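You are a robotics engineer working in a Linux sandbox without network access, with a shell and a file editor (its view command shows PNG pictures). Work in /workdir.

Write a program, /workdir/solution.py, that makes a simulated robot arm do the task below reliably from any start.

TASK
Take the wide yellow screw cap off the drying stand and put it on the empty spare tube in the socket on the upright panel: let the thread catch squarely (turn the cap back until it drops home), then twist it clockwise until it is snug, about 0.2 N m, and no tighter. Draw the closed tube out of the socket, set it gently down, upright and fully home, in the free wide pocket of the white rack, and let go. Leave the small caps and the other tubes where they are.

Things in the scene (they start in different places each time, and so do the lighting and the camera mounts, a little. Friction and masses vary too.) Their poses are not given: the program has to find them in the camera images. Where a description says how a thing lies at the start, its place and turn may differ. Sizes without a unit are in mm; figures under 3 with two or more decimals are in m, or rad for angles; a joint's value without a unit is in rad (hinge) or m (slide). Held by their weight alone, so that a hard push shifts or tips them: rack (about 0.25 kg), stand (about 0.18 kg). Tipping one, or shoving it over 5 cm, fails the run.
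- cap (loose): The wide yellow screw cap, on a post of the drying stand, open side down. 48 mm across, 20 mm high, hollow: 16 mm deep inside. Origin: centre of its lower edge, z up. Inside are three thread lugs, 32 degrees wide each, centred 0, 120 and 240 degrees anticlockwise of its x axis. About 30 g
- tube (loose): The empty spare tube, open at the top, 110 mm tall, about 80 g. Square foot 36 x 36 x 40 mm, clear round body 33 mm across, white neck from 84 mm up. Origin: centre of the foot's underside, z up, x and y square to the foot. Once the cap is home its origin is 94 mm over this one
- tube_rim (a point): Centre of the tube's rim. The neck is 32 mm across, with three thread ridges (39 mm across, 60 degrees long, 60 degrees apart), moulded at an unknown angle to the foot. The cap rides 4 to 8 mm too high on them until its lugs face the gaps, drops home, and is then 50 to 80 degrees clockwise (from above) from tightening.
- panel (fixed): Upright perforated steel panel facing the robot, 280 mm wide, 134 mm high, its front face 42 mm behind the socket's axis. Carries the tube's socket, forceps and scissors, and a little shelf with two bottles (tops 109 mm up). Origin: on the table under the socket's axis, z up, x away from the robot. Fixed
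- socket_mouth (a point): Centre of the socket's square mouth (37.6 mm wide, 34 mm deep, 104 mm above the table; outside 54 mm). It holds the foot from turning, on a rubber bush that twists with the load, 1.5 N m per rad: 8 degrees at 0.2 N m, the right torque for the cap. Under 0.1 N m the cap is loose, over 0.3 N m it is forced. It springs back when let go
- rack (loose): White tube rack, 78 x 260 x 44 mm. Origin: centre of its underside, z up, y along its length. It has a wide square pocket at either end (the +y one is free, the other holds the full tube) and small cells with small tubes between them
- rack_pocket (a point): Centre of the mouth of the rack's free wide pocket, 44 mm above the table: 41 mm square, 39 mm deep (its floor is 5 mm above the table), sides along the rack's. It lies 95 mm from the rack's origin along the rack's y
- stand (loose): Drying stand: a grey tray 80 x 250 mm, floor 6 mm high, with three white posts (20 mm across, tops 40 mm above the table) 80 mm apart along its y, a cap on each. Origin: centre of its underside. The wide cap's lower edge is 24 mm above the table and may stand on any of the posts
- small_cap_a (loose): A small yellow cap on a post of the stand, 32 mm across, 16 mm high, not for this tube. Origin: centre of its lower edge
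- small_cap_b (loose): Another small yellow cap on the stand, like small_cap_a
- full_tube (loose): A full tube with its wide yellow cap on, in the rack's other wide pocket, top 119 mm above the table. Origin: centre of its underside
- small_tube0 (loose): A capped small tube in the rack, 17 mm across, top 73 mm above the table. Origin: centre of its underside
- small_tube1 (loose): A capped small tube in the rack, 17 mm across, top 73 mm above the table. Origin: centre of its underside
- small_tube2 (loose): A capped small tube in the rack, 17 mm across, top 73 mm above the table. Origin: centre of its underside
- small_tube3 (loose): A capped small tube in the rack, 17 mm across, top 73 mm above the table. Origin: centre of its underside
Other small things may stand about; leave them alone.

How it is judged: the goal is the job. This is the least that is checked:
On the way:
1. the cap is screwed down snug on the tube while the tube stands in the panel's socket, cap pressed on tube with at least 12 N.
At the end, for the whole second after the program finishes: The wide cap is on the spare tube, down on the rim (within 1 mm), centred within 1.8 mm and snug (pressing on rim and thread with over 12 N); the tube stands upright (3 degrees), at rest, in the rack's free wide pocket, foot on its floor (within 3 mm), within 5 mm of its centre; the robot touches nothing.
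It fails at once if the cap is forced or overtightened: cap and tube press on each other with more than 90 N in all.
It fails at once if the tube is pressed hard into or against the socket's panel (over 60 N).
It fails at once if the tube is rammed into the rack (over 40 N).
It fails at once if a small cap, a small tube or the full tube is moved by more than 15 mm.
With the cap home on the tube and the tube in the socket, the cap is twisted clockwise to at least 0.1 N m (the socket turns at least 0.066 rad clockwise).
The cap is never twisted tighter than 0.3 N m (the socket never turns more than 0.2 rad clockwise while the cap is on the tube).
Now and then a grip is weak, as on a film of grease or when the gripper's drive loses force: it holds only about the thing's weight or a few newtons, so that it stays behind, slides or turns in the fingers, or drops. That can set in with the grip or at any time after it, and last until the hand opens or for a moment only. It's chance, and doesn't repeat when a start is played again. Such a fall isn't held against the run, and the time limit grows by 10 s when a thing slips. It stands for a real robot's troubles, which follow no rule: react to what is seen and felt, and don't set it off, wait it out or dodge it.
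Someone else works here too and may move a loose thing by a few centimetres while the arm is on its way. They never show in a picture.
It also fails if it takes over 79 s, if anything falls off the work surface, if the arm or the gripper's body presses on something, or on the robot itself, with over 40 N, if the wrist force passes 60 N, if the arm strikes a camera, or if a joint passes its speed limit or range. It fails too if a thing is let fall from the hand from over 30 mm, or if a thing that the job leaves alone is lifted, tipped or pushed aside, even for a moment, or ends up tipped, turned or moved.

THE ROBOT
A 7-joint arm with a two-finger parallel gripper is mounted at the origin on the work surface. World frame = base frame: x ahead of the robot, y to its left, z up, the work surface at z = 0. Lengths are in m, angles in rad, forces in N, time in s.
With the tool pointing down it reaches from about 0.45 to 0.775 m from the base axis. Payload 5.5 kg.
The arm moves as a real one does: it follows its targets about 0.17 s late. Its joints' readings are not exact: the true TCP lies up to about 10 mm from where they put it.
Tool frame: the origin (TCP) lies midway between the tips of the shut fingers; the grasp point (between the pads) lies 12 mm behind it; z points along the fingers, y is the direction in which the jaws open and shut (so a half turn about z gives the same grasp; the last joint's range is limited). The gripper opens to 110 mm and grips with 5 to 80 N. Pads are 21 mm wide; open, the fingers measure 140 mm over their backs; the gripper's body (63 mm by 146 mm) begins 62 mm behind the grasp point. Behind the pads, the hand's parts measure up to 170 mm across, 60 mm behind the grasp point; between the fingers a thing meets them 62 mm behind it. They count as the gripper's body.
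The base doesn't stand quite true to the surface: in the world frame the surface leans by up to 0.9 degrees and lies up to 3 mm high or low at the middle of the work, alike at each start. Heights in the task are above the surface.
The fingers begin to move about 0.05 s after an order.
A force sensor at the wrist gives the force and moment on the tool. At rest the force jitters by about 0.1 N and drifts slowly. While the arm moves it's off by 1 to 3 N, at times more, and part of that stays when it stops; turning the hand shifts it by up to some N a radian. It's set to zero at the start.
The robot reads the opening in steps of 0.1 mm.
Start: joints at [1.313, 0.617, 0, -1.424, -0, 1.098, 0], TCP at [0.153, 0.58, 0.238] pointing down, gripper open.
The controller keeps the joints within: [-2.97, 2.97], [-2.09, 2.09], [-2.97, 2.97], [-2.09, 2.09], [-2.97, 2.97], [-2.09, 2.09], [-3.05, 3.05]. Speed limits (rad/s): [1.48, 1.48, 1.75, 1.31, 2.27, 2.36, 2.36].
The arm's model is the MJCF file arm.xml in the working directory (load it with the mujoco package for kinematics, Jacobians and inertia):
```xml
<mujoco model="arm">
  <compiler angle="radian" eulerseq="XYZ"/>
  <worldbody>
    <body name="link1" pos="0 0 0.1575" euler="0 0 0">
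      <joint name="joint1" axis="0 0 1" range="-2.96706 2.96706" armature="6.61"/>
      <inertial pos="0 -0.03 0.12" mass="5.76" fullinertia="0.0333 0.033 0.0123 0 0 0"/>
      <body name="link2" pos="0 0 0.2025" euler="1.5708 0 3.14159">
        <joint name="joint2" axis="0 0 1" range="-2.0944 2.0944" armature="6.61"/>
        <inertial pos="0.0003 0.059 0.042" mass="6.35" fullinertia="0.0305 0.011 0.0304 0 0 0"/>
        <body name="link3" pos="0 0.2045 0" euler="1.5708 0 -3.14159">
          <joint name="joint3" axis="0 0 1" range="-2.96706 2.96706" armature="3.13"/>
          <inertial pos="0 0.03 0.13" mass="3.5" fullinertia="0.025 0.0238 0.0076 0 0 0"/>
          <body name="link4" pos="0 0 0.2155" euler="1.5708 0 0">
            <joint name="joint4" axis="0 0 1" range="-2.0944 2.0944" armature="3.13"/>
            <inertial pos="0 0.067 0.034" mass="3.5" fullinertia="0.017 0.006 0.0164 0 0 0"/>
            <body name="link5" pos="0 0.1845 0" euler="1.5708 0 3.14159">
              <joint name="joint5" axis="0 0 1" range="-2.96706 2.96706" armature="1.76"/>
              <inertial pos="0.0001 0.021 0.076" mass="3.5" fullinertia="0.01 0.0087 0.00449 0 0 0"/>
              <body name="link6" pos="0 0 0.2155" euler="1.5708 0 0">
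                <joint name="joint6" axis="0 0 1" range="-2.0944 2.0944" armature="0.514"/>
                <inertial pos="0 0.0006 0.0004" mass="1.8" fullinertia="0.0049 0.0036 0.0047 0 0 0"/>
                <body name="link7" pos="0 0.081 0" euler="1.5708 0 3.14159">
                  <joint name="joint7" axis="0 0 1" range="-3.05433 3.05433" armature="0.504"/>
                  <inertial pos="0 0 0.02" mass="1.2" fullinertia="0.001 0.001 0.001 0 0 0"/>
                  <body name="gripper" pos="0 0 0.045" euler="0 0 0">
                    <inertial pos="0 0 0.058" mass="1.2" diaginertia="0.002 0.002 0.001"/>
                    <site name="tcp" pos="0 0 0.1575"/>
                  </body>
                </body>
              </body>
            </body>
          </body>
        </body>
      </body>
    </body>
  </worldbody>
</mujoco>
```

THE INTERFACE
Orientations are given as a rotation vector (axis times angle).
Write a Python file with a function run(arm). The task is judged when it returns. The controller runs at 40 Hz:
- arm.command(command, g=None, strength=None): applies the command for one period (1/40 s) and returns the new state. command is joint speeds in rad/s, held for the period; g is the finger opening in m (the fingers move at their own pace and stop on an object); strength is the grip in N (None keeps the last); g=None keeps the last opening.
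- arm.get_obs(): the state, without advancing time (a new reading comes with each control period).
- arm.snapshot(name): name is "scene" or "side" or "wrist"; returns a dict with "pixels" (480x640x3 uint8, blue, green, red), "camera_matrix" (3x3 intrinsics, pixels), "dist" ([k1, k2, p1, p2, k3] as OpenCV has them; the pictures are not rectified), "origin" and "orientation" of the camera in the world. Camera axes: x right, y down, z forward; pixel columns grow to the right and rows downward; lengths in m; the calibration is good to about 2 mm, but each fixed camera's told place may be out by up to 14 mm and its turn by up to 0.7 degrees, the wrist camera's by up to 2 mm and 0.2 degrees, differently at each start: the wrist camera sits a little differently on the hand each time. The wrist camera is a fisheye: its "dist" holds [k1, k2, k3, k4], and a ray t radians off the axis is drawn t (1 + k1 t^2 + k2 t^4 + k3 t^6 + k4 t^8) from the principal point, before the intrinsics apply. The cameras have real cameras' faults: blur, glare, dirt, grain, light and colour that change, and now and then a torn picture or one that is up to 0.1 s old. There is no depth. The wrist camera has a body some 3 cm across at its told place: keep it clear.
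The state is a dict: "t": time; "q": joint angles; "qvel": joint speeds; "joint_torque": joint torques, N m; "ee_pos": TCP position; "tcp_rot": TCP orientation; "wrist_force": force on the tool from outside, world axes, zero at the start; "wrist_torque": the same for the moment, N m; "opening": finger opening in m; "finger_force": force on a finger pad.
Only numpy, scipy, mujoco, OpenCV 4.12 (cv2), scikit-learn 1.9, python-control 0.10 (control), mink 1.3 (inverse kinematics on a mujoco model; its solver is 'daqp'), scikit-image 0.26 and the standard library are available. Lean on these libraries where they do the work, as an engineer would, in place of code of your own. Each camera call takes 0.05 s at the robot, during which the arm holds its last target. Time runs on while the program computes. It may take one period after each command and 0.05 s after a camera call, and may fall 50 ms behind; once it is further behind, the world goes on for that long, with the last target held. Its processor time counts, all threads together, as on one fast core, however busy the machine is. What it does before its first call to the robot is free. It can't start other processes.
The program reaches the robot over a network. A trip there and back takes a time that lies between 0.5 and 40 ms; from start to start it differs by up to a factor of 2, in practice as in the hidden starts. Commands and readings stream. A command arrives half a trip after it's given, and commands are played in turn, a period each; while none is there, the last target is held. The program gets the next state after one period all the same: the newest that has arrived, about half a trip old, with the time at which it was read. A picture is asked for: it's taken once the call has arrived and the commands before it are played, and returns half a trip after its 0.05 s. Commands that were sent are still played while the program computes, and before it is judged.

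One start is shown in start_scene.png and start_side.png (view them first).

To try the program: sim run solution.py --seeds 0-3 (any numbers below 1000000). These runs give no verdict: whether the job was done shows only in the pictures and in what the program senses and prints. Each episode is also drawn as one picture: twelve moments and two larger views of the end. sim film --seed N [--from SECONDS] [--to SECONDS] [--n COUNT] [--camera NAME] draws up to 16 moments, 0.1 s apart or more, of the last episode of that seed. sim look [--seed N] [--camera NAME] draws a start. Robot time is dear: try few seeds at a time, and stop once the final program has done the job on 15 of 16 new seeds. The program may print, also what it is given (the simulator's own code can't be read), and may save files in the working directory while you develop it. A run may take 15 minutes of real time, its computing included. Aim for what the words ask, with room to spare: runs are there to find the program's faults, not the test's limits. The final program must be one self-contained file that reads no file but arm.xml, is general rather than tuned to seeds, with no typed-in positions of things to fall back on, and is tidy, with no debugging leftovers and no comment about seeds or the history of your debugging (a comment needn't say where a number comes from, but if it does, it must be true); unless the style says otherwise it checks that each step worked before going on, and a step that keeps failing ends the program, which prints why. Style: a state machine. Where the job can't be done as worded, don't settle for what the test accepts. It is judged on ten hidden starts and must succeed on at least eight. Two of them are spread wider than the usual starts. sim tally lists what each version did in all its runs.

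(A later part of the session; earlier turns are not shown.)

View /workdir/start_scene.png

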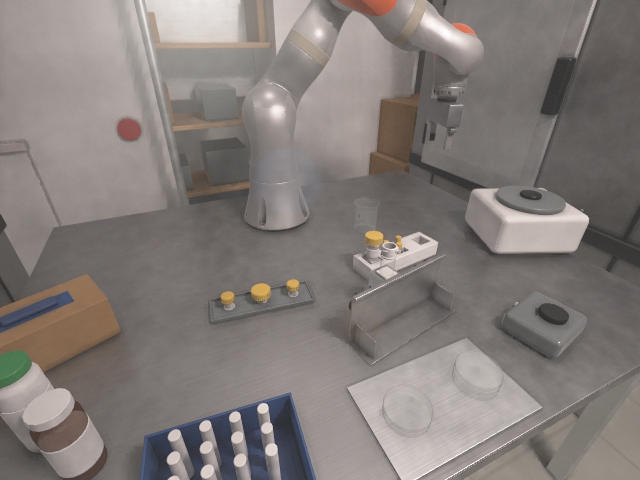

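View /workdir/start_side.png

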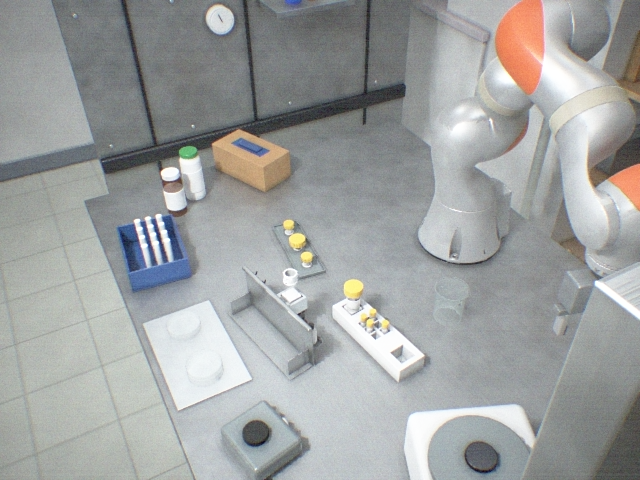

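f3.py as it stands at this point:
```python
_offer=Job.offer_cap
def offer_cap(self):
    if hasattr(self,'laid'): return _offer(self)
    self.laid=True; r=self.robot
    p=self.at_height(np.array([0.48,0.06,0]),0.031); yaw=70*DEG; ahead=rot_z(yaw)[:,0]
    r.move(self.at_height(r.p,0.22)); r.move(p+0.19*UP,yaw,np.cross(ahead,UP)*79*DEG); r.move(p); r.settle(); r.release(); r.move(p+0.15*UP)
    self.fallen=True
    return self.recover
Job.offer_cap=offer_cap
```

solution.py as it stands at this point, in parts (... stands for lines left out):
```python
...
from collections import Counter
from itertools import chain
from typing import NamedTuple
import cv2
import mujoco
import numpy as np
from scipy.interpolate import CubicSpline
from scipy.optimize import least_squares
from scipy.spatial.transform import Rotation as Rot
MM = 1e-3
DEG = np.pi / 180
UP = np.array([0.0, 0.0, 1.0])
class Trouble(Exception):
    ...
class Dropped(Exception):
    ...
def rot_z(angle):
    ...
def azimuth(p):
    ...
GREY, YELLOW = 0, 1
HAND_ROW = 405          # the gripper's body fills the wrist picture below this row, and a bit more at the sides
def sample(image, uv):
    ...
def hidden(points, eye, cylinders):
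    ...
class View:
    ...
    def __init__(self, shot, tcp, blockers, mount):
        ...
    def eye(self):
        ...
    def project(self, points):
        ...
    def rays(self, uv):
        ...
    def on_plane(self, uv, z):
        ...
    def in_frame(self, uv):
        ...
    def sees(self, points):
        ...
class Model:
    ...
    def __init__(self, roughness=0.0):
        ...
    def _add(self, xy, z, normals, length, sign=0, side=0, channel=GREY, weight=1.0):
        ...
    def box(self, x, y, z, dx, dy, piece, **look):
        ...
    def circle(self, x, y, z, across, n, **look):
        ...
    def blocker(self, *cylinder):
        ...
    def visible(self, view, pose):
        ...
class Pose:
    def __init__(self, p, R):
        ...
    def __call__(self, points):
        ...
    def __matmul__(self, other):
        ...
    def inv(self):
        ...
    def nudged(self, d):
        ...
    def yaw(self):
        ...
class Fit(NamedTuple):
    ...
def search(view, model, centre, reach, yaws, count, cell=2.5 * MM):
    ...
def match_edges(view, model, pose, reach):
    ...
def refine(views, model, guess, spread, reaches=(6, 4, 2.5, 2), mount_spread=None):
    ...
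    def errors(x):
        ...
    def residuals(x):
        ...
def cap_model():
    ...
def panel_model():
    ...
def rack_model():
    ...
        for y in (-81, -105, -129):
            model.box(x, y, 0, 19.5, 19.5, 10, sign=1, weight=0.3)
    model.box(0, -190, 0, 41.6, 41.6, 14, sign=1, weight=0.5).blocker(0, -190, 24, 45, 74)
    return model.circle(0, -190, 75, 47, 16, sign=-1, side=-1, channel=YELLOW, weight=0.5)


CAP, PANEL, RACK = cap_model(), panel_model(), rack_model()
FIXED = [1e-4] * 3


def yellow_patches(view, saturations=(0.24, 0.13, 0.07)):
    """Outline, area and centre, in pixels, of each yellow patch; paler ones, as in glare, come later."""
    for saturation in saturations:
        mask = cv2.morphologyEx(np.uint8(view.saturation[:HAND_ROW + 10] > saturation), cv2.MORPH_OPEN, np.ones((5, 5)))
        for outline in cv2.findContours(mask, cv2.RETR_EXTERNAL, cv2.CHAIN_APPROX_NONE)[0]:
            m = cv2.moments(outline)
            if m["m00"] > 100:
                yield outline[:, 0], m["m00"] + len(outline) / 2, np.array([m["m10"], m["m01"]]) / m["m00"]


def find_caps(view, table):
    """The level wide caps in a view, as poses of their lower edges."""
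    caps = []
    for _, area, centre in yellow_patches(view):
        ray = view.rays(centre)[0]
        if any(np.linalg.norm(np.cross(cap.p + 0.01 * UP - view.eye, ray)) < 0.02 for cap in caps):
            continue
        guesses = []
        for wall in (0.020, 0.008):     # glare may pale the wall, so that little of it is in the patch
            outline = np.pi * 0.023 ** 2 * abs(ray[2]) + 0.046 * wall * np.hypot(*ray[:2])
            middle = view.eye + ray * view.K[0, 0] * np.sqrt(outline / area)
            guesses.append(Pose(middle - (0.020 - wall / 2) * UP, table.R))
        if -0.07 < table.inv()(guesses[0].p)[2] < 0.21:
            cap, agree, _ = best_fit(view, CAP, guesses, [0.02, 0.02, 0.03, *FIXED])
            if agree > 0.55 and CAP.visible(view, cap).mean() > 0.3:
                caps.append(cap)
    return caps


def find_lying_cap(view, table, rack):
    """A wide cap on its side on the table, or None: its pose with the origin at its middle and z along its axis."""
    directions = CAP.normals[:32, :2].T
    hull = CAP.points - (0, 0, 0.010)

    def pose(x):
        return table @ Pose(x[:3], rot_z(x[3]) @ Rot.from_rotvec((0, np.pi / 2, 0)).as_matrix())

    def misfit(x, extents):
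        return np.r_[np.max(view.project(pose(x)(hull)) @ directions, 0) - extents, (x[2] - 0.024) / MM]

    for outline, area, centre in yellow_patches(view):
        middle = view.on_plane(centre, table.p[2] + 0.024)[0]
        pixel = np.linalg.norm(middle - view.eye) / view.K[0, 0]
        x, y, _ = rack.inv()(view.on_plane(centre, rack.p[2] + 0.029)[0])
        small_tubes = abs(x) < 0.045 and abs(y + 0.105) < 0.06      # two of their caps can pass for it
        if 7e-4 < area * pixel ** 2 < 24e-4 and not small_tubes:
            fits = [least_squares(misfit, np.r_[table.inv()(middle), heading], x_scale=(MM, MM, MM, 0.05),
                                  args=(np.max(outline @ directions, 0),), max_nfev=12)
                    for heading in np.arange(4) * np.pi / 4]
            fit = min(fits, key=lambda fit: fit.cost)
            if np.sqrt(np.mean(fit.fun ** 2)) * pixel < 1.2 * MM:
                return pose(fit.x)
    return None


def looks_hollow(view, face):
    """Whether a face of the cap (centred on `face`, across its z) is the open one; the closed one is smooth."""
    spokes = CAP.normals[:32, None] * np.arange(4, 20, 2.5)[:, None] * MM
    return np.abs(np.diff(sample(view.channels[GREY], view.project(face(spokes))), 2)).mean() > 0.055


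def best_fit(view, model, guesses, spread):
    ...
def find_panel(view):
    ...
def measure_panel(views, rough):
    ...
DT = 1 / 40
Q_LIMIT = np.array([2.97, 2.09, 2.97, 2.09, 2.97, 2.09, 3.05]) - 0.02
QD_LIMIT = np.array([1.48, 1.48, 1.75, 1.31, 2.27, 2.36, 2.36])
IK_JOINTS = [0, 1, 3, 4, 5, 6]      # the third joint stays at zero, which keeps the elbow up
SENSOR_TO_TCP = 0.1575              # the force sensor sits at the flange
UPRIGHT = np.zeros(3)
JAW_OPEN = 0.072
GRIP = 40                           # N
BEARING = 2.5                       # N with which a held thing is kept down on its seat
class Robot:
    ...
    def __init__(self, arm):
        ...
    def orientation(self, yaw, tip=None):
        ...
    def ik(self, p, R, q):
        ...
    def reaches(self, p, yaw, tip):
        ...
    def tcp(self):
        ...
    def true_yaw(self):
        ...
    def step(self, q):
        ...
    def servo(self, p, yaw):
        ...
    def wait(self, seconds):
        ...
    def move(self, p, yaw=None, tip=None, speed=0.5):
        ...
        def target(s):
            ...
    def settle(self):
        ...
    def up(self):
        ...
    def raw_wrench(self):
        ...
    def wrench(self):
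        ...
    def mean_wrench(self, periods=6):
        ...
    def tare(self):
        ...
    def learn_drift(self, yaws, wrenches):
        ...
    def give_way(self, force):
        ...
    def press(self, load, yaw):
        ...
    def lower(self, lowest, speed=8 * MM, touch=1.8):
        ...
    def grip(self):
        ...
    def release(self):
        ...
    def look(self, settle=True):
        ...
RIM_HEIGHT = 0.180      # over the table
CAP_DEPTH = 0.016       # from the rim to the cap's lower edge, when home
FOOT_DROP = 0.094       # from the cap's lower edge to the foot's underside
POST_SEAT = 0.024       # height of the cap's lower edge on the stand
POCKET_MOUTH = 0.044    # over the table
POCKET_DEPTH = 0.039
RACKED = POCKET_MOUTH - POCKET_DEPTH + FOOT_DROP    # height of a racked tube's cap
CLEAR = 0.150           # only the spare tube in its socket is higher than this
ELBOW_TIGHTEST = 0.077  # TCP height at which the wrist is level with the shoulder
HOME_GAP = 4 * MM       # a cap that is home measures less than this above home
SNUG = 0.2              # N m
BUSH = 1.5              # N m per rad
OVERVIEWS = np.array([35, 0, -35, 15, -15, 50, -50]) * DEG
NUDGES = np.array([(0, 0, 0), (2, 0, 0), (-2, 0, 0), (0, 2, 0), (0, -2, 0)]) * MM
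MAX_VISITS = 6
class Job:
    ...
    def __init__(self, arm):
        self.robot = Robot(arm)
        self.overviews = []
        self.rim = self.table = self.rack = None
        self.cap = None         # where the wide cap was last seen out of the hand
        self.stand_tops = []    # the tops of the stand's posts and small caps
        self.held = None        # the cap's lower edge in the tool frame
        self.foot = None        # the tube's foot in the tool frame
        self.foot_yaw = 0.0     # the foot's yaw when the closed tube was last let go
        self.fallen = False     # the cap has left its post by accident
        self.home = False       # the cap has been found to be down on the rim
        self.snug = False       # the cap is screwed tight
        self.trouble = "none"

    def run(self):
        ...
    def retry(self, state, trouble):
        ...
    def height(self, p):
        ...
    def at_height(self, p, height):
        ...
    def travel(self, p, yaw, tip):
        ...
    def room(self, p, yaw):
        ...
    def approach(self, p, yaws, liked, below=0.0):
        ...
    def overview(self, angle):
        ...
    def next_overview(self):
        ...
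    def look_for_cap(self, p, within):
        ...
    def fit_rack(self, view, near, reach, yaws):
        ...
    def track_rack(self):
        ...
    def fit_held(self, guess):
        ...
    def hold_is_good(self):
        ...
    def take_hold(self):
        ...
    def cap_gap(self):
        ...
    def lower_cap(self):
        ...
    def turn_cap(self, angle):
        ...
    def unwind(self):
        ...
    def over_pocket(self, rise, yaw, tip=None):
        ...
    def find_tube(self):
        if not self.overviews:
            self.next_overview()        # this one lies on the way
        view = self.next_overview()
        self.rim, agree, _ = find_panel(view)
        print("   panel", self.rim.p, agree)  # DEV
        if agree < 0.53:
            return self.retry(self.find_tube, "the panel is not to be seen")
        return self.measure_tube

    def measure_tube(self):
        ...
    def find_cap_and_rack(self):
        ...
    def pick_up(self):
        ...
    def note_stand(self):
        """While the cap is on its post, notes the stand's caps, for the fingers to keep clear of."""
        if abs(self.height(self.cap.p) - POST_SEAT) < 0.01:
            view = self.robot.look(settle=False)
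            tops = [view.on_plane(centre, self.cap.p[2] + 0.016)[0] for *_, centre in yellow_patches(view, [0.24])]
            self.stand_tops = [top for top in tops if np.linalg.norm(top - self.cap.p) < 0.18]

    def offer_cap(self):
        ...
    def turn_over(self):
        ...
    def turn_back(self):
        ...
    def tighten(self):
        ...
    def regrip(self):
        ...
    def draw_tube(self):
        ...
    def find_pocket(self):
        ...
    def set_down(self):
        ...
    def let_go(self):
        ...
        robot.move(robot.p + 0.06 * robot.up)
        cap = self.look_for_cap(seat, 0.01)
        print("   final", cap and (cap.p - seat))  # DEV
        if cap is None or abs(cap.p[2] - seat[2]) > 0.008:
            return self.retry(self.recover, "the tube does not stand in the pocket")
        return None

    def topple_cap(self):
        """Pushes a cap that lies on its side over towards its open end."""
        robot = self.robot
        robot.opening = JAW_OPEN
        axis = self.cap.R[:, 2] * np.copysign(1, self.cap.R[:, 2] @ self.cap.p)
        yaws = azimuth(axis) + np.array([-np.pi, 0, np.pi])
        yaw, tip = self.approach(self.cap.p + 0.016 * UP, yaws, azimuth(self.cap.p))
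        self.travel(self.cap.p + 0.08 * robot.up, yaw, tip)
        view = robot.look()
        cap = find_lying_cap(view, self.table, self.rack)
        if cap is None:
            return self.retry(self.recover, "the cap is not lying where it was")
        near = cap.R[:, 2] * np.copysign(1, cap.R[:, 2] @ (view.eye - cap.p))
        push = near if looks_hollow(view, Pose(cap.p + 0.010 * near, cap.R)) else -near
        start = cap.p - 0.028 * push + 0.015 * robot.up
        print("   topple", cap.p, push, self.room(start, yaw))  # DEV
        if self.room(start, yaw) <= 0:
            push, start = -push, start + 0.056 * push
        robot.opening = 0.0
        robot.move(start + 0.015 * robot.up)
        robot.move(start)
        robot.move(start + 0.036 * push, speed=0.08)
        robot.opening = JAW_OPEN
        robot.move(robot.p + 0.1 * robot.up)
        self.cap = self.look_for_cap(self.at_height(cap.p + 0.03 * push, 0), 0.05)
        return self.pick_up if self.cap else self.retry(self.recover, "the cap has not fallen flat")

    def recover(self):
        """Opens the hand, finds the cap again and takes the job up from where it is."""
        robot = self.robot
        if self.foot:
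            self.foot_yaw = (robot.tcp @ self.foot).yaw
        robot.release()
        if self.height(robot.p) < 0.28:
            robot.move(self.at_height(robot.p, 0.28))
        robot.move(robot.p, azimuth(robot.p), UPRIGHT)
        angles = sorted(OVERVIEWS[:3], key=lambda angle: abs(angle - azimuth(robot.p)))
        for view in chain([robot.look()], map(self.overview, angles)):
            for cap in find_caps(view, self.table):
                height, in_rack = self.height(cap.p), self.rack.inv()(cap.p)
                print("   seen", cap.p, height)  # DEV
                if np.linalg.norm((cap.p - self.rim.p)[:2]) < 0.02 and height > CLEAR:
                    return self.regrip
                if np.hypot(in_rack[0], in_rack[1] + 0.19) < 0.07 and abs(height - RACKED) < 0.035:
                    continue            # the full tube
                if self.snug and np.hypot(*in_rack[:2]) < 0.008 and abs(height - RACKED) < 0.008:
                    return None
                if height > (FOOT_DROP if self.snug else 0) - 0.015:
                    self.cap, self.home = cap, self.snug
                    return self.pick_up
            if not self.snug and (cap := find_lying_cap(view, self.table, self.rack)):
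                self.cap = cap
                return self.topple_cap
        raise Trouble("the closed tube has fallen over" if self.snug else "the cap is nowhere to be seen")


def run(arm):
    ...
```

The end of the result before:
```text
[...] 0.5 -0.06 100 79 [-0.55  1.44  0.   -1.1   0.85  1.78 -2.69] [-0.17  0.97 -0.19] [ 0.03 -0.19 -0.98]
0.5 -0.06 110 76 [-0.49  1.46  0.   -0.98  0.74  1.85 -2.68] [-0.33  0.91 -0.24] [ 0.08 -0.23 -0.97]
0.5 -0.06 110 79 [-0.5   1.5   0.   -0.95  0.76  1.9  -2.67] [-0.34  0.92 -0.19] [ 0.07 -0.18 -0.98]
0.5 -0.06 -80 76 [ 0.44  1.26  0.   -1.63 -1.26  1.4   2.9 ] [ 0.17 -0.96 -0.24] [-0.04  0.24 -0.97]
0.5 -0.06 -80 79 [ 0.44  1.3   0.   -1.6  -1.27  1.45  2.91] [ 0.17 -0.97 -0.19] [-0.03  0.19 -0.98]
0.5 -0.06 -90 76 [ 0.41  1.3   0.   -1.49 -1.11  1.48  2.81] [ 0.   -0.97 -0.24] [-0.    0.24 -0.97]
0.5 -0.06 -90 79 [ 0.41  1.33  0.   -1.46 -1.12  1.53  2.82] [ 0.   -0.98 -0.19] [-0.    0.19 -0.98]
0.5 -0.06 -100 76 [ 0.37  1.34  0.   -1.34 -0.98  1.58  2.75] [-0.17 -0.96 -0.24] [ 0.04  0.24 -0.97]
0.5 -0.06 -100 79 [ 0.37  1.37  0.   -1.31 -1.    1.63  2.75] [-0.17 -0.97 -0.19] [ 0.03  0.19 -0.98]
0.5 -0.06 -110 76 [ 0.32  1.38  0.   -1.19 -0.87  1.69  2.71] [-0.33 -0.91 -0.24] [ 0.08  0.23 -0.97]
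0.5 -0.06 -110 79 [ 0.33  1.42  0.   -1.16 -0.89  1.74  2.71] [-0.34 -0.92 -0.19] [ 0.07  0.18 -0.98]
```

```bash
cd /workdir && sed -i 's/yaw=70\*DEG/yaw=85*DEG/; s/79\*DEG/77*DEG/' f3.py && sh build.sh f3.py; sim run try.py --seeds 29 2>&1 | tail -70
```

```text
seed 29: ran (70.98 s, 1.76 s of it while the program computed)
  peaks (forces smoothed over 0.04 s; joint_speed as a share of its limit): {'wrist_N': 12.87, 'joint_speed': 0.79}
  printed:
    LOG d/r19724594.pkl
      0.0 s  find_tube
       panel [0.6238 0.1174 0.1853] 0.8189546114748746
      3.5 s  measure_tube
       rim [0.6237 0.1169 0.1826] [-0.6955  0.0129] -4.384686240234065 0.6628760855690934 [0.0001 0.0005 0.    ]
      8.2 s  find_cap_and_rack
       rack [0.4727 0.4556 0.046 ] -2.033055157550435 0.04528350192983462 0.8738437754045756
      8.2 s  pick_up
       cap [ 0.5735 -0.1899  0.0306] 0.028463058127916135 0.004725997778659965 0.44065109016399795 0.08774479399316015
       cap [ 0.572  -0.1903  0.0279] 0.02584754971864996 0.0015738421251491402 0.5244496670290503 0.029836465388992456
       held [0.2361 0.0566 1.0001] 0.5752405772599507 0.047702 40.00001434906153
     13.9 s  offer_cap
     19.0 s  recover
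       seen [0.4656 0.2575 0.1072] 0.1065289002560276
       seen [0.4795 0.0133 0.005 ] 0.004111954306916544
     22.9 s  pick_up
       cap [0.4789 0.011  0.0045] 0.0035524452167044404 0.0023753286146332648 0.2740115721552772 0.04021570738843428
       cap [0.4781 0.0101 0.0026] 0.0017044014904423286 0.001141178801131882 0.3715408034573386 0.039635619874519676
       held [ 0.1417 -0.1586 10.6053] 0.7008952340681744 0.047214 40.00020713370759
     29.1 s  offer_cap
       gap 0.01788536677907731 [-0.2991  0.3631  4.0333  0.0366  0.1217 -0.0057]
             the cap is upside down
     32.5 s  turn_over
       side on [-0.0003 -0.0062 -0.0015]
       laid -0.004176228901578344 [-0.4885 -0.4774  3.2711  0.5735 -0.2509  0.0354]
     47.3 s  regrip
       cap [ 0.0002 -0.0003  0.0046]
       held [ 0.0641 -0.1144  1.0028] 0.6828802676057556 0.047702 39.99829372158274
       gap 0.004484660204094836 [-0.4713 -0.3222  3.3735 -0.084   0.0926  0.0039]
     50.9 s  turn_back
       drop 0.006445021203197416 -0.0008223573758127101 50.62499999999995
     54.5 s  tighten
             0.197 N m after 75 degrees
       gap -0.000722046314265333 [-0.4165 -0.5728  2.5258 -0.063   0.0642  0.1977]
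     58.2 s  draw_tube
     59.8 s  find_pocket
       rack [0.4731 0.4546 0.0428] -2.181802025255565 0.04207368619562062 0.8673184750054078
     61.8 s  set_down
       rack [0.4733 0.4534 0.0422] -2.2619098429502635 0.04145690493610832 0.7719861796378921
       floor 4.558509281743506e-05 [ 0.116  -0.9573  3.6712 -0.1835  0.0005  0.0011]
     68.2 s  let_go
       final [ 0.0005 -0.0004  0.0015]
     69.5 s  done
seed 29 drawn, picture: /workdir/pics/film_56_29.png
1 run
```

```bash
cd /workdir && sed -i 's/77\*DEG/80*DEG/; s/r.settle(); r.release()/r.tare(); r.lower(p[2]-0.014,touch=1.0); r.release()/' f3.py && sh build.sh f3.py; sim run try.py --seeds 29 2>&1 | tail -70
```

```text
seed 29: ran (72.1 s, 1.88 s of it while the program computed)
  peaks (forces smoothed over 0.04 s; joint_speed as a share of its limit): {'wrist_N': 12.27, 'joint_speed': 0.79}
  printed:
    LOG d/r19812268.pkl
      0.0 s  find_tube
       panel [0.6238 0.1174 0.1853] 0.8189546114748746
      3.5 s  measure_tube
       rim [0.6237 0.1169 0.1826] [-0.6955  0.0129] -4.384686240234065 0.6628760855690934 [0.0001 0.0005 0.    ]
      8.2 s  find_cap_and_rack
       rack [0.4727 0.4556 0.046 ] -2.033055157550435 0.04528350192983462 0.8738437754045756
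      8.2 s  pick_up
       cap [ 0.5734 -0.1899  0.0303] 0.02823777275770777 0.004782219337504976 0.4445600080623286 0.0877861375992745
       cap [ 0.5722 -0.1903  0.0283] 0.02623400898281353 0.0012916774882684137 0.5183305024505358 0.03020878074301961
       held [0.1725 0.0773 1.0034] 0.6183580882248304 0.047702 40.000004697649274
     13.9 s  offer_cap
     20.3 s  recover
       seen [0.4654 0.2578 0.1067] 0.10604280526839438
       seen [0.4795 0.0156 0.0036] 0.0026817538335928686
     24.3 s  pick_up
       cap [0.4795 0.0135 0.0048] 0.003846746526504947 0.0021181002549526796 0.2528638822815539 0.041515645964575146
       cap [0.4786 0.0128 0.0026] 0.001725356170221932 0.0010968298687409278 0.32820172634118 0.04198829855122457
       held [ 0.1652 -0.1272 10.6053] 0.6888748854385887 0.047214 40.00012151955161
     30.6 s  offer_cap
       gap 0.017911058592733915 [-0.7301  0.0403  3.9749  0.046   0.1252  0.0011]
             the cap is upside down
     33.9 s  turn_over
       side on [-0.0026 -0.0097  0.0005]
       laid -0.0071263898197081454 [ 0.0093 -0.2128  0.16    0.0032 -0.004  -0.0012]
     48.7 s  regrip
       cap [-0.0002  0.      0.0049]
       held [ 0.2137 -0.2306  0.9993] 0.6704594236961279 0.047702 39.99918973437161
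       gap 0.0048106486433404545 [-0.3644 -0.2155  3.2298 -0.0739  0.1106  0.0009]
     52.3 s  turn_back
       drop 0.006761544875714448 -0.00048463259436134706 49.37499999999995
     55.8 s  tighten
             0.204 N m after 74 degrees
       gap -0.00040453648463878444 [ 0.468  -1.1439  2.0922 -0.0784 -0.0635  0.203 ]
     59.5 s  draw_tube
     61.0 s  find_pocket
       rack [0.4731 0.4544 0.0424] -2.1957912004807136 0.04170320377533358 0.8078419870606947
     63.0 s  set_down
       rack [0.4731 0.4535 0.0421] -2.205963539442729 0.041322245019761825 0.8410123518040722
       floor 0.00061097325216522 [ 0.5872 -0.6635  3.4973 -0.1604 -0.0278  0.0052]
     69.3 s  let_go
       final [ 0.0012 -0.0003  0.0014]
     70.6 s  done
seed 29 drawn, picture: /workdir/pics/film_57_29.png
1 run
```

```bash
cd /workdir && python - <<'E'
import re
s=open('part_models.py').read()
a=s.index('def find_lying_cap');b=s.index('def looks_hollow');s=s[:a]+s[b:]
def rep(a,b):
    global s
    assert s.count(a)==1,(a,s.count(a))
    s=s.replace(a,b)
rep('"""Outline, area and centre, in pixels,','"""Area and centre, in pixels,')
rep('yield outline[:, 0], m["m00"]','yield m["m00"]')
rep('for _, area, centre in yellow_patches(view):','for area, centre in yellow_patches(view):')
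rep('''        mask = cv2.morphologyEx(np.uint8(view.saturation[:HAND_ROW + 10] > saturation), cv2.MORPH_OPEN, np.ones((5, 5)))
''','''        mask = np.uint8(view.saturation[:HAND_ROW + 10] > saturation)
        mask = cv2.morphologyEx(mask, cv2.MORPH_OPEN, np.ones((5, 5)))
''')
rep('''    """Whether a face of the cap (centred on `face`, across its z) is the open one; the closed one is smooth."""''',
'''    """Whether the cap's upper face, centred on the pose `face`, is the open one; the closed one is smooth."""''')
rep('FIXED = [1e-4] * 3\n','FIXED = [1e-4] * 3      # the spread of three turns that are not to be fitted\n')
open('part_models.py','w').write(s)
s=open('part_job.py').read()
a=s.index('    def topple_cap');b=s.index('    def recover');s=s[:a]+s[b:]
rep('''            if not self.snug and (cap := find_lying_cap(view, self.table, self.rack)):
                self.cap = cap
                return self.topple_cap
''','')
rep('''"the closed tube has fallen over" if self.snug else "the cap is nowhere to be seen")''','''"the closed tube has fallen over" if self.snug else "the cap is out of sight or not lying flat")''')
rep("for *_, centre in yellow_patches","for _, centre in yellow_patches")
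rep('''        self.next_overview()
        return self.find_cap_and_rack if len(self.overviews) < 4 else self.retry(
            self.find_cap_and_rack, "the cap or the rack is not to be seen")
''','''        self.next_overview()
        return self.retry(self.find_cap_and_rack, "the cap or the rack has not been seen yet")
''')
rep('''        self.home = False       # the cap has been found to be down on the rim
''','''        self.home = False       # the cap has been down on the rim at some time
''')
open('part_job.py','w').write(s)
E
cat > build.sh <<'E'
cat part_head.py part_vis.py part_models.py part_robot.py part_job.py > full.py
grep -v '# DEV' full.py > solution.py
cat full.py harness.py $1 > try.py
E
sh build.sh; python -m py_compile solution.py; python -m pyflakes solution.py 2>&1 | head; awk 'length>120{print FILENAME":"FNR": "length}' solution.py; wc -l solution.py; grep -n -i 'seed\|debug\|DEV' solution.py; sed -n '/^class Job/,$p' solution.py | sed -n '130,260p'
```

```text
1122 solution.py
452:        seed = self.q.copy()
453:        seed[[0, 4, 6]] = azimuth(p), 0, azimuth(p) - yaw
454:        return self.ik(p, self.orientation(yaw, tip), seed) is not None
    def track_rack(self):
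        """Fits the rack afresh from over its pocket; returns how far it has moved, or None if it is not seen."""
        for _ in range(2):
            view = self.robot.look()
            x, y, z = view.tcp(self.held)
            view.blockers += [(x, y, 0.026, z, z + 0.02), (x, y, 0.027, z - FOOT_DROP, z)]
            rack = self.fit_rack(view, self.rack.p, 0.08, self.rack.yaw + np.arange(-24, 25, 2) * DEG)
            if rack:
                moved, self.rack = np.linalg.norm((rack.p - self.rack.p)[:2]), rack
                return moved
        return None

    def fit_held(self, guess):
        """The cap in the tool frame, judged by its size and judged at the guess's depth; and the agreement."""
        view = self.robot.look(settle=False)
        cap, agree, _ = refine([view], CAP, Pose(view.tcp(guess), self.robot.lean), [0.005] * 3 + FIXED, (10, 5, 2))
        by_size, eye = view.tcp.inv()([cap.p, view.eye])
        return by_size, eye + (by_size - eye) * (guess[2] - eye[2]) / (by_size[2] - eye[2]), agree

    def hold_is_good(self):
        """Whether the grip has stayed firm and the cap is where it was. If it has slid, self.held follows it."""
        for _ in range(2):
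            _, held, agree = self.fit_held(self.held)
            if agree > 0.4 and np.linalg.norm(held - self.held) < 1.1 * MM:
                return not self.robot.weakened
        fits = [self.fit_held(self.held + (0, 0, slide)) for slide in (-0.008, 0, 0.008, 0.014)]
        held, _, agree = max(fits, key=lambda fit: fit[2])
        if agree > 0.4:
            if self.foot:
                self.foot.p += held - self.held
            self.held = held
        return False

    # ---- handling the cap

    def take_hold(self):
        """Comes down around the cap from just above and grips it; True if it is in the fingers."""
        robot = self.robot
        if self.fallen and self.height(self.cap.p) < 0.07:      # feel the way down, and keep above the tray's rim
            robot.move(self.cap.p + 0.022 * robot.up)
            robot.tare()
            if robot.lower(self.cap.p[2] + 0.012):
                robot.move(robot.p + 0.002 * robot.up)
        else:
            robot.move(self.cap.p + 0.001 * robot.up, speed=0.12)
        robot.tare()
        if not robot.grip():
            return False
        _, self.held, agree = self.fit_held(robot.tcp.inv()(self.cap.p))
        return agree > 0.4

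    def cap_gap(self):
        """How far above home the held cap is."""
        return (self.robot.tcp(self.held) - self.rim.p) @ self.robot.up + CAP_DEPTH

    def lower_cap(self):
        """Lowers the held cap until it bears on the tube; False if the hand sinks past home instead."""
        return self.robot.lower(self.robot.tcp.p[2] - self.cap_gap() - 0.005)

    def turn_cap(self, angle):
        """One period of turning the held cap about its own axis while bearing down on it."""
        robot = self.robot
        robot.p = robot.p + (robot.orientation(robot.yaw) - robot.orientation(robot.yaw + angle)) @ self.held
        robot.press(BEARING, robot.yaw + angle)

    def unwind(self):
        """Lets the bush spring back, and a little more, to the middle of the foot's play."""
        robot = self.robot
        for _ in range(60):
            twist = robot.wrench()[5]
            if twist < 0.025:
                break
            self.turn_cap(np.clip(robot.true_yaw + twist / BUSH + 1.5 * DEG - robot.yaw, 0, 20 * DEG * DT))
        robot.settle()

    def over_pocket(self, rise, yaw, tip=None):
        """The hand's place, and the yaw nearest to `yaw`, that put the foot squarely `rise` above the pocket."""
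        skew = self.rack.yaw - Pose(UP, self.robot.orientation(yaw, tip) @ self.foot.R).yaw
        yaw += (skew + np.pi / 4) % (np.pi / 2) - np.pi / 4
        foot_middle = self.robot.orientation(yaw, tip) @ (self.foot.p - (0, 0, 0.015))
        return self.rack((0, 0, rise + 0.015)) - foot_middle, yaw

    # ---- states

    def find_tube(self):
        if not self.overviews:
            self.next_overview()        # this one lies on the way
        view = self.next_overview()
        self.rim, agree, _ = find_panel(view)
        if agree < 0.53:
            return self.retry(self.find_tube, "the panel is not to be seen")
        return self.measure_tube

    def measure_tube(self):
        """Close views from three sides give the rim, the table's lean and the camera's offset on the hand."""
        robot = self.robot
        robot.opening = 0.11
        views, yaws, wrenches = [], azimuth(self.rim.p) + np.array([-55, 0, 55]) * DEG, []
        for yaw in yaws:
            robot.move(self.rim.p + 0.035 * UP, yaw)
            views.append(robot.look())
            wrenches.append(robot.mean_wrench(3))
        rim, agree, _ = measure_panel(views, self.rim)
        if agree < 0.47 or rim.R[2, 2] < np.cos(2.5 * DEG):
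            robot.mount[:] = 0
            return self.retry(self.find_tube, "the close views of the tube do not agree")
        robot.learn_drift(yaws, np.array(wrenches))
        robot.lean = Rot.align_vectors([rim.R[:, 2]], [UP])[0].as_matrix()
        self.rim, self.table = rim, Pose(rim((0, 0, -RIM_HEIGHT)), robot.lean)
        return self.find_cap_and_rack

    def find_cap_and_rack(self):
        """The two wide caps differ in height: the low one is on the stand, the high one marks the rack."""
        for view in self.overviews:
            for cap in find_caps(view, self.table):
                height = self.height(cap.p)
                if abs(height - POST_SEAT) < 0.035:
                    ray = cap.p - view.eye
                    self.cap = Pose(cap.p + ray * (POST_SEAT - height) / ray[2], cap.R)
                elif abs(height - RACKED) < 0.04 and not self.rack:
                    self.rack = self.fit_rack(view, cap.p + (0, 0.16, 0), 0.17, np.arange(-56, 57, 2) * DEG)
        if self.cap and self.rack:
            return self.pick_up
        self.next_overview()
        return self.retry(self.find_cap_and_rack, "the cap or the rack has not been seen yet")

    def pick_up(self):
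        """Lifts the cap, alone or with the tube screwed to it, from wherever it stands."""
        robot = self.robot
        robot.opening = JAW_OPEN
        ahead = azimuth(self.cap.p)
```

```bash
cd /workdir && sed -i 's/        seed = self.q.copy()/        near = self.q.copy()/; s/        seed\[\[0, 4, 6\]\]/        near[[0, 4, 6]]/; s/self.orientation(yaw, tip), seed)/self.orientation(yaw, tip), near)/' part_robot.py && sh build.sh && md5sum solution.py && sim run solution.py --seeds 100-103 2>&1
```

```text
37fa5bfad93f5fb5db5739d93ed2fde7  solution.py
seed 100: ran (34.44 s, 1.06 s of it while the program computed)
  peaks (forces smoothed over 0.04 s; joint_speed as a share of its limit): {'wrist_N': 10.06, 'joint_speed': 0.75}
  printed:
      0.0 s  find_tube
      3.5 s  measure_tube
      8.2 s  find_cap_and_rack
      8.2 s  pick_up
     13.9 s  offer_cap
     19.5 s  turn_back
     19.5 s  tighten
             0.201 N m after 69 degrees
     23.0 s  draw_tube
     24.5 s  find_pocket
     26.2 s  set_down
     31.8 s  let_go
     33.0 s  done
seed 101: ran (36.49 s, 1.08 s of it while the program computed)
  peaks (forces smoothed over 0.04 s; joint_speed as a share of its limit): {'wrist_N': 13.0, 'joint_speed': 0.75}
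  printed:
      0.0 s  find_tube
      3.5 s  measure_tube
      8.2 s  find_cap_and_rack
      8.2 s  pick_up
     14.1 s  offer_cap
     20.0 s  turn_back
     20.0 s  tighten
             0.202 N m after 78 degrees
     23.8 s  draw_tube
     25.3 s  find_pocket
     27.3 s  set_down
     33.9 s  let_go
     35.2 s  done
seed 102: ran (38.75 s, 1.26 s of it while the program computed)
  peaks (forces smoothed over 0.04 s; joint_speed as a share of its limit): {'wrist_N': 11.23, 'joint_speed': 0.75}
  printed:
      0.0 s  find_tube
      3.5 s  measure_tube
      8.1 s  find_cap_and_rack
      8.1 s  pick_up
     14.2 s  offer_cap
     19.2 s  turn_back
     22.7 s  tighten
             0.202 N m after 74 degrees
     26.3 s  draw_tube
     27.8 s  find_pocket
     29.7 s  set_down
     36.0 s  let_go
     37.3 s  done
seed 103: ran (43.27 s, 1.2 s of it while the program computed)
  peaks (forces smoothed over 0.04 s; joint_speed as a share of its limit): {'wrist_N': 9.91, 'joint_speed': 0.78}
  printed:
      0.0 s  find_tube
      3.5 s  measure_tube
      8.2 s  find_cap_and_rack
      8.2 s  pick_up
             the grip on the cap is weak
     13.3 s  recover
     15.1 s  pick_up
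     19.6 s  offer_cap
     25.0 s  turn_back
     26.3 s  tighten
             0.206 N m after 95 degrees
     30.5 s  draw_tube
     32.1 s  find_pocket
     34.4 s  set_down
     40.6 s  let_go
     41.9 s  done
seed 100 drawn, picture: /workdir/pics/film_61_100.png
seed 101 drawn, picture: /workdir/pics/film_61_101.png
seed 102 drawn, picture: /workdir/pics/film_61_102.png
seed 103 drawn, picture: /workdir/pics/film_61_103.png
4 run
```

```bash
cd /workdir && sim run solution.py --seeds 104-107 2>&1; cat > ends.py <<'E'
import cv2,glob,sys,numpy as np
ims=[]
for n in sys.argv[1:]:
    f=sorted(glob.glob(f'pics/film_*_{n}.png'),key=lambda f:int(f.split('_')[1]))[-1]
    im=cv2.resize(cv2.imread(f)[675:],(900,338));cv2.putText(im,n,(5,40),0,.8,(0,0,255),2);ims.append(im)
cv2.imwrite('m.png',np.vstack([np.hstack(ims[i:i+2]) for i in range(0,len(ims),2)]))
E
python ends.py 100 101 102 103 104 105 106 107
```

View /workdir/m.png

```text
seed 104: ran (41.43 s, 1.43 s of it while the program computed)
  peaks (forces smoothed over 0.04 s; joint_speed as a share of its limit): {'wrist_N': 11.31, 'joint_speed': 0.75}
  printed:
      0.0 s  find_tube
      3.5 s  measure_tube
      8.2 s  find_cap_and_rack
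             the cap or the rack has not been seen yet
     10.5 s  find_cap_and_rack
     10.5 s  pick_up
     16.9 s  offer_cap
     21.5 s  turn_back
     25.0 s  tighten
             0.201 N m after 73 degrees
     28.6 s  draw_tube
     30.1 s  find_pocket
     32.0 s  set_down
     38.7 s  let_go
     40.0 s  done
seed 105: ran (44.91 s, 1.47 s of it while the program computed)
  peaks (forces smoothed over 0.04 s; joint_speed as a share of its limit): {'wrist_N': 14.48, 'joint_speed': 0.75}
  printed:
      0.0 s  find_tube
      3.5 s  measure_tube
      8.2 s  find_cap_and_rack
      8.2 s  pick_up
             the grip on the cap is weak
     13.6 s  recover
     15.4 s  pick_up
     20.0 s  offer_cap
     25.1 s  turn_back
     28.9 s  tighten
             0.204 N m after 72 degrees
     32.5 s  draw_tube
     34.0 s  find_pocket
     36.1 s  set_down
     42.2 s  let_go
     43.5 s  done
seed 106: ran (34.55 s, 1.08 s of it while the program computed)
  peaks (forces smoothed over 0.04 s; joint_speed as a share of its limit): {'wrist_N': 11.04, 'joint_speed': 0.75}
  printed:
      0.0 s  find_tube
      3.5 s  measure_tube
      8.2 s  find_cap_and_rack
      8.2 s  pick_up
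     14.0 s  offer_cap
     19.4 s  turn_back
     19.4 s  tighten
             0.200 N m after 67 degrees
     22.9 s  draw_tube
     24.4 s  find_pocket
     26.0 s  set_down
     31.9 s  let_go
     33.2 s  done
seed 107: ran (40.33 s, 1.17 s of it while the program computed)
  peaks (forces smoothed over 0.04 s; joint_speed as a share of its limit): {'wrist_N': 14.01, 'joint_speed': 0.75}
  printed:
      0.0 s  find_tube
      3.5 s  measure_tube
      8.2 s  find_cap_and_rack
      8.2 s  pick_up
     14.6 s  offer_cap
     19.5 s  turn_back
     24.3 s  tighten
             0.208 N m after 74 degrees
     27.9 s  draw_tube
     29.4 s  find_pocket
     31.8 s  set_down
     37.7 s  let_go
     38.9 s  done
seed 104 drawn, picture: /workdir/pics/film_65_104.png
seed 105 drawn, picture: /workdir/pics/film_65_105.png
seed 106 drawn, picture: /workdir/pics/film_65_106.png
seed 107 drawn, picture: /workdir/pics/film_65_107.png
4 run
```

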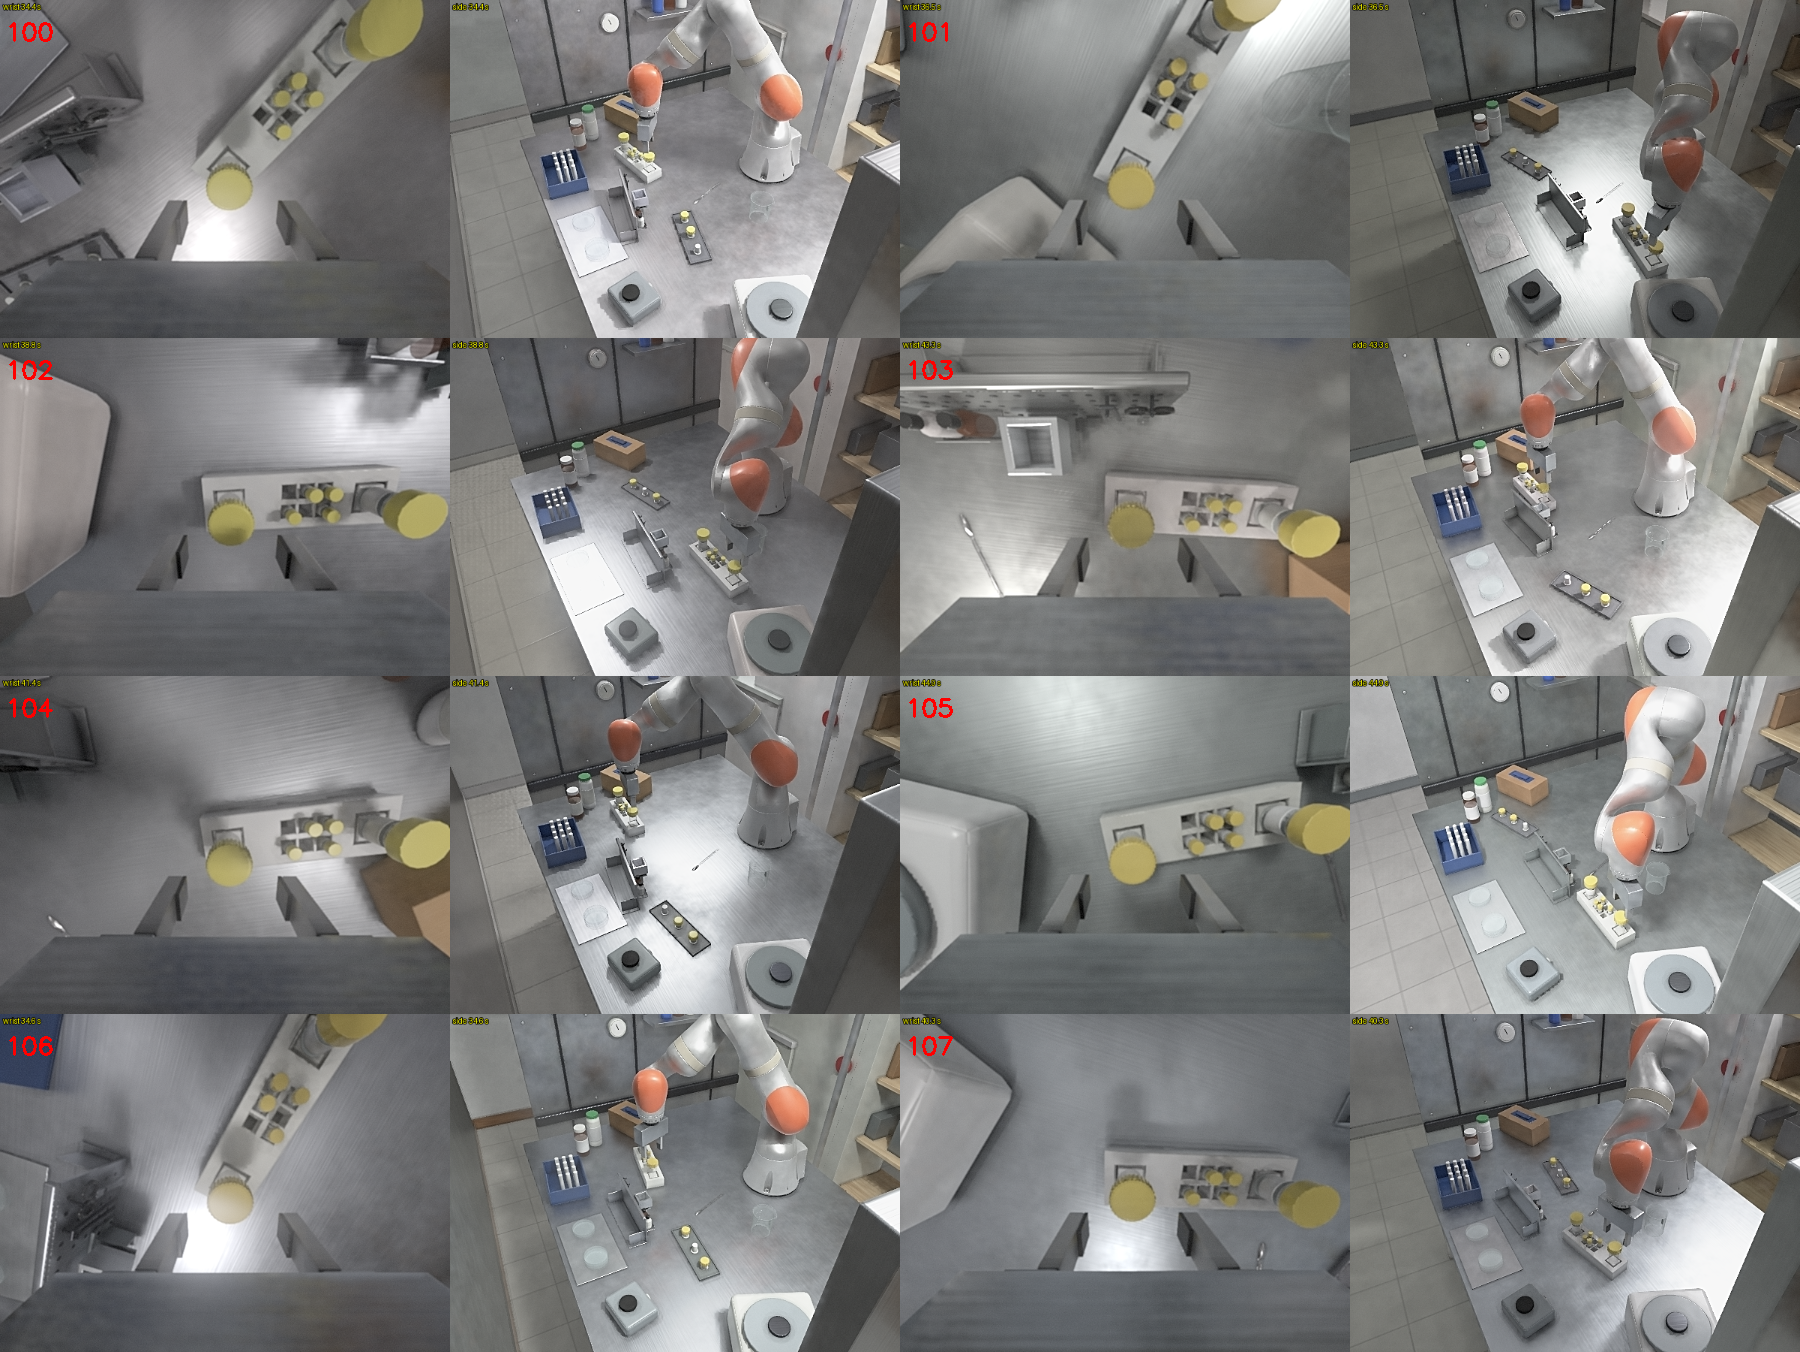

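```bash
cd /workdir && sim run solution.py --seeds 108-111 2>&1
```

```text
seed 108: ran (39.94 s, 1.3 s of it while the program computed)
  peaks (forces smoothed over 0.04 s; joint_speed as a share of its limit): {'wrist_N': 12.79, 'joint_speed': 0.75}
  printed:
      0.0 s  find_tube
      3.5 s  measure_tube
      8.2 s  find_cap_and_rack
      8.2 s  pick_up
     14.0 s  offer_cap
     19.1 s  turn_back
     23.2 s  tighten
             0.200 N m after 75 degrees
     26.8 s  draw_tube
     28.4 s  find_pocket
     30.8 s  set_down
     37.2 s  let_go
     38.5 s  done
seed 109: ran (43.23 s, 1.31 s of it while the program computed)
  peaks (forces smoothed over 0.04 s; joint_speed as a share of its limit): {'wrist_N': 13.09, 'joint_speed': 0.75}
  printed:
      0.0 s  find_tube
      3.5 s  measure_tube
      8.2 s  find_cap_and_rack
      8.2 s  pick_up
             the grip on the cap is weak
     13.5 s  recover
     15.3 s  pick_up
     19.9 s  offer_cap
     24.5 s  turn_back
     26.9 s  tighten
             0.206 N m after 76 degrees
     30.7 s  draw_tube
     32.2 s  find_pocket
     34.0 s  set_down
     40.5 s  let_go
     41.8 s  done
seed 110: ran (39.38 s, 1.02 s of it while the program computed)
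  peaks (forces smoothed over 0.04 s; joint_speed as a share of its limit): {'wrist_N': 12.06, 'joint_speed': 0.75}
  printed:
      0.0 s  find_tube
      3.5 s  measure_tube
      8.2 s  find_cap_and_rack
      8.2 s  pick_up
     14.0 s  offer_cap
     19.3 s  turn_back
     23.5 s  tighten
             0.208 N m after 72 degrees
     27.1 s  draw_tube
     28.6 s  find_pocket
     30.3 s  set_down
     36.8 s  let_go
     38.0 s  done
seed 111: ran (43.14 s, 1.27 s of it while the program computed)
  peaks (forces smoothed over 0.04 s; joint_speed as a share of its limit): {'wrist_N': 15.03, 'joint_speed': 0.75}
  printed:
      0.0 s  find_tube
      3.5 s  measure_tube
      8.3 s  find_cap_and_rack
             the cap or the rack has not been seen yet
     10.3 s  find_cap_and_rack
     10.3 s  pick_up
     17.0 s  offer_cap
     22.6 s  turn_back
     27.1 s  tighten
             0.202 N m after 76 degrees
     30.8 s  draw_tube
     32.4 s  find_pocket
     34.0 s  set_down
     40.4 s  let_go
     41.7 s  done
seed 108 drawn, picture: /workdir/pics/film_69_108.png
seed 109 drawn, picture: /workdir/pics/film_69_109.png
seed 110 drawn, picture: /workdir/pics/film_69_110.png
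seed 111 drawn, picture: /workdir/pics/film_69_111.png
4 run
```

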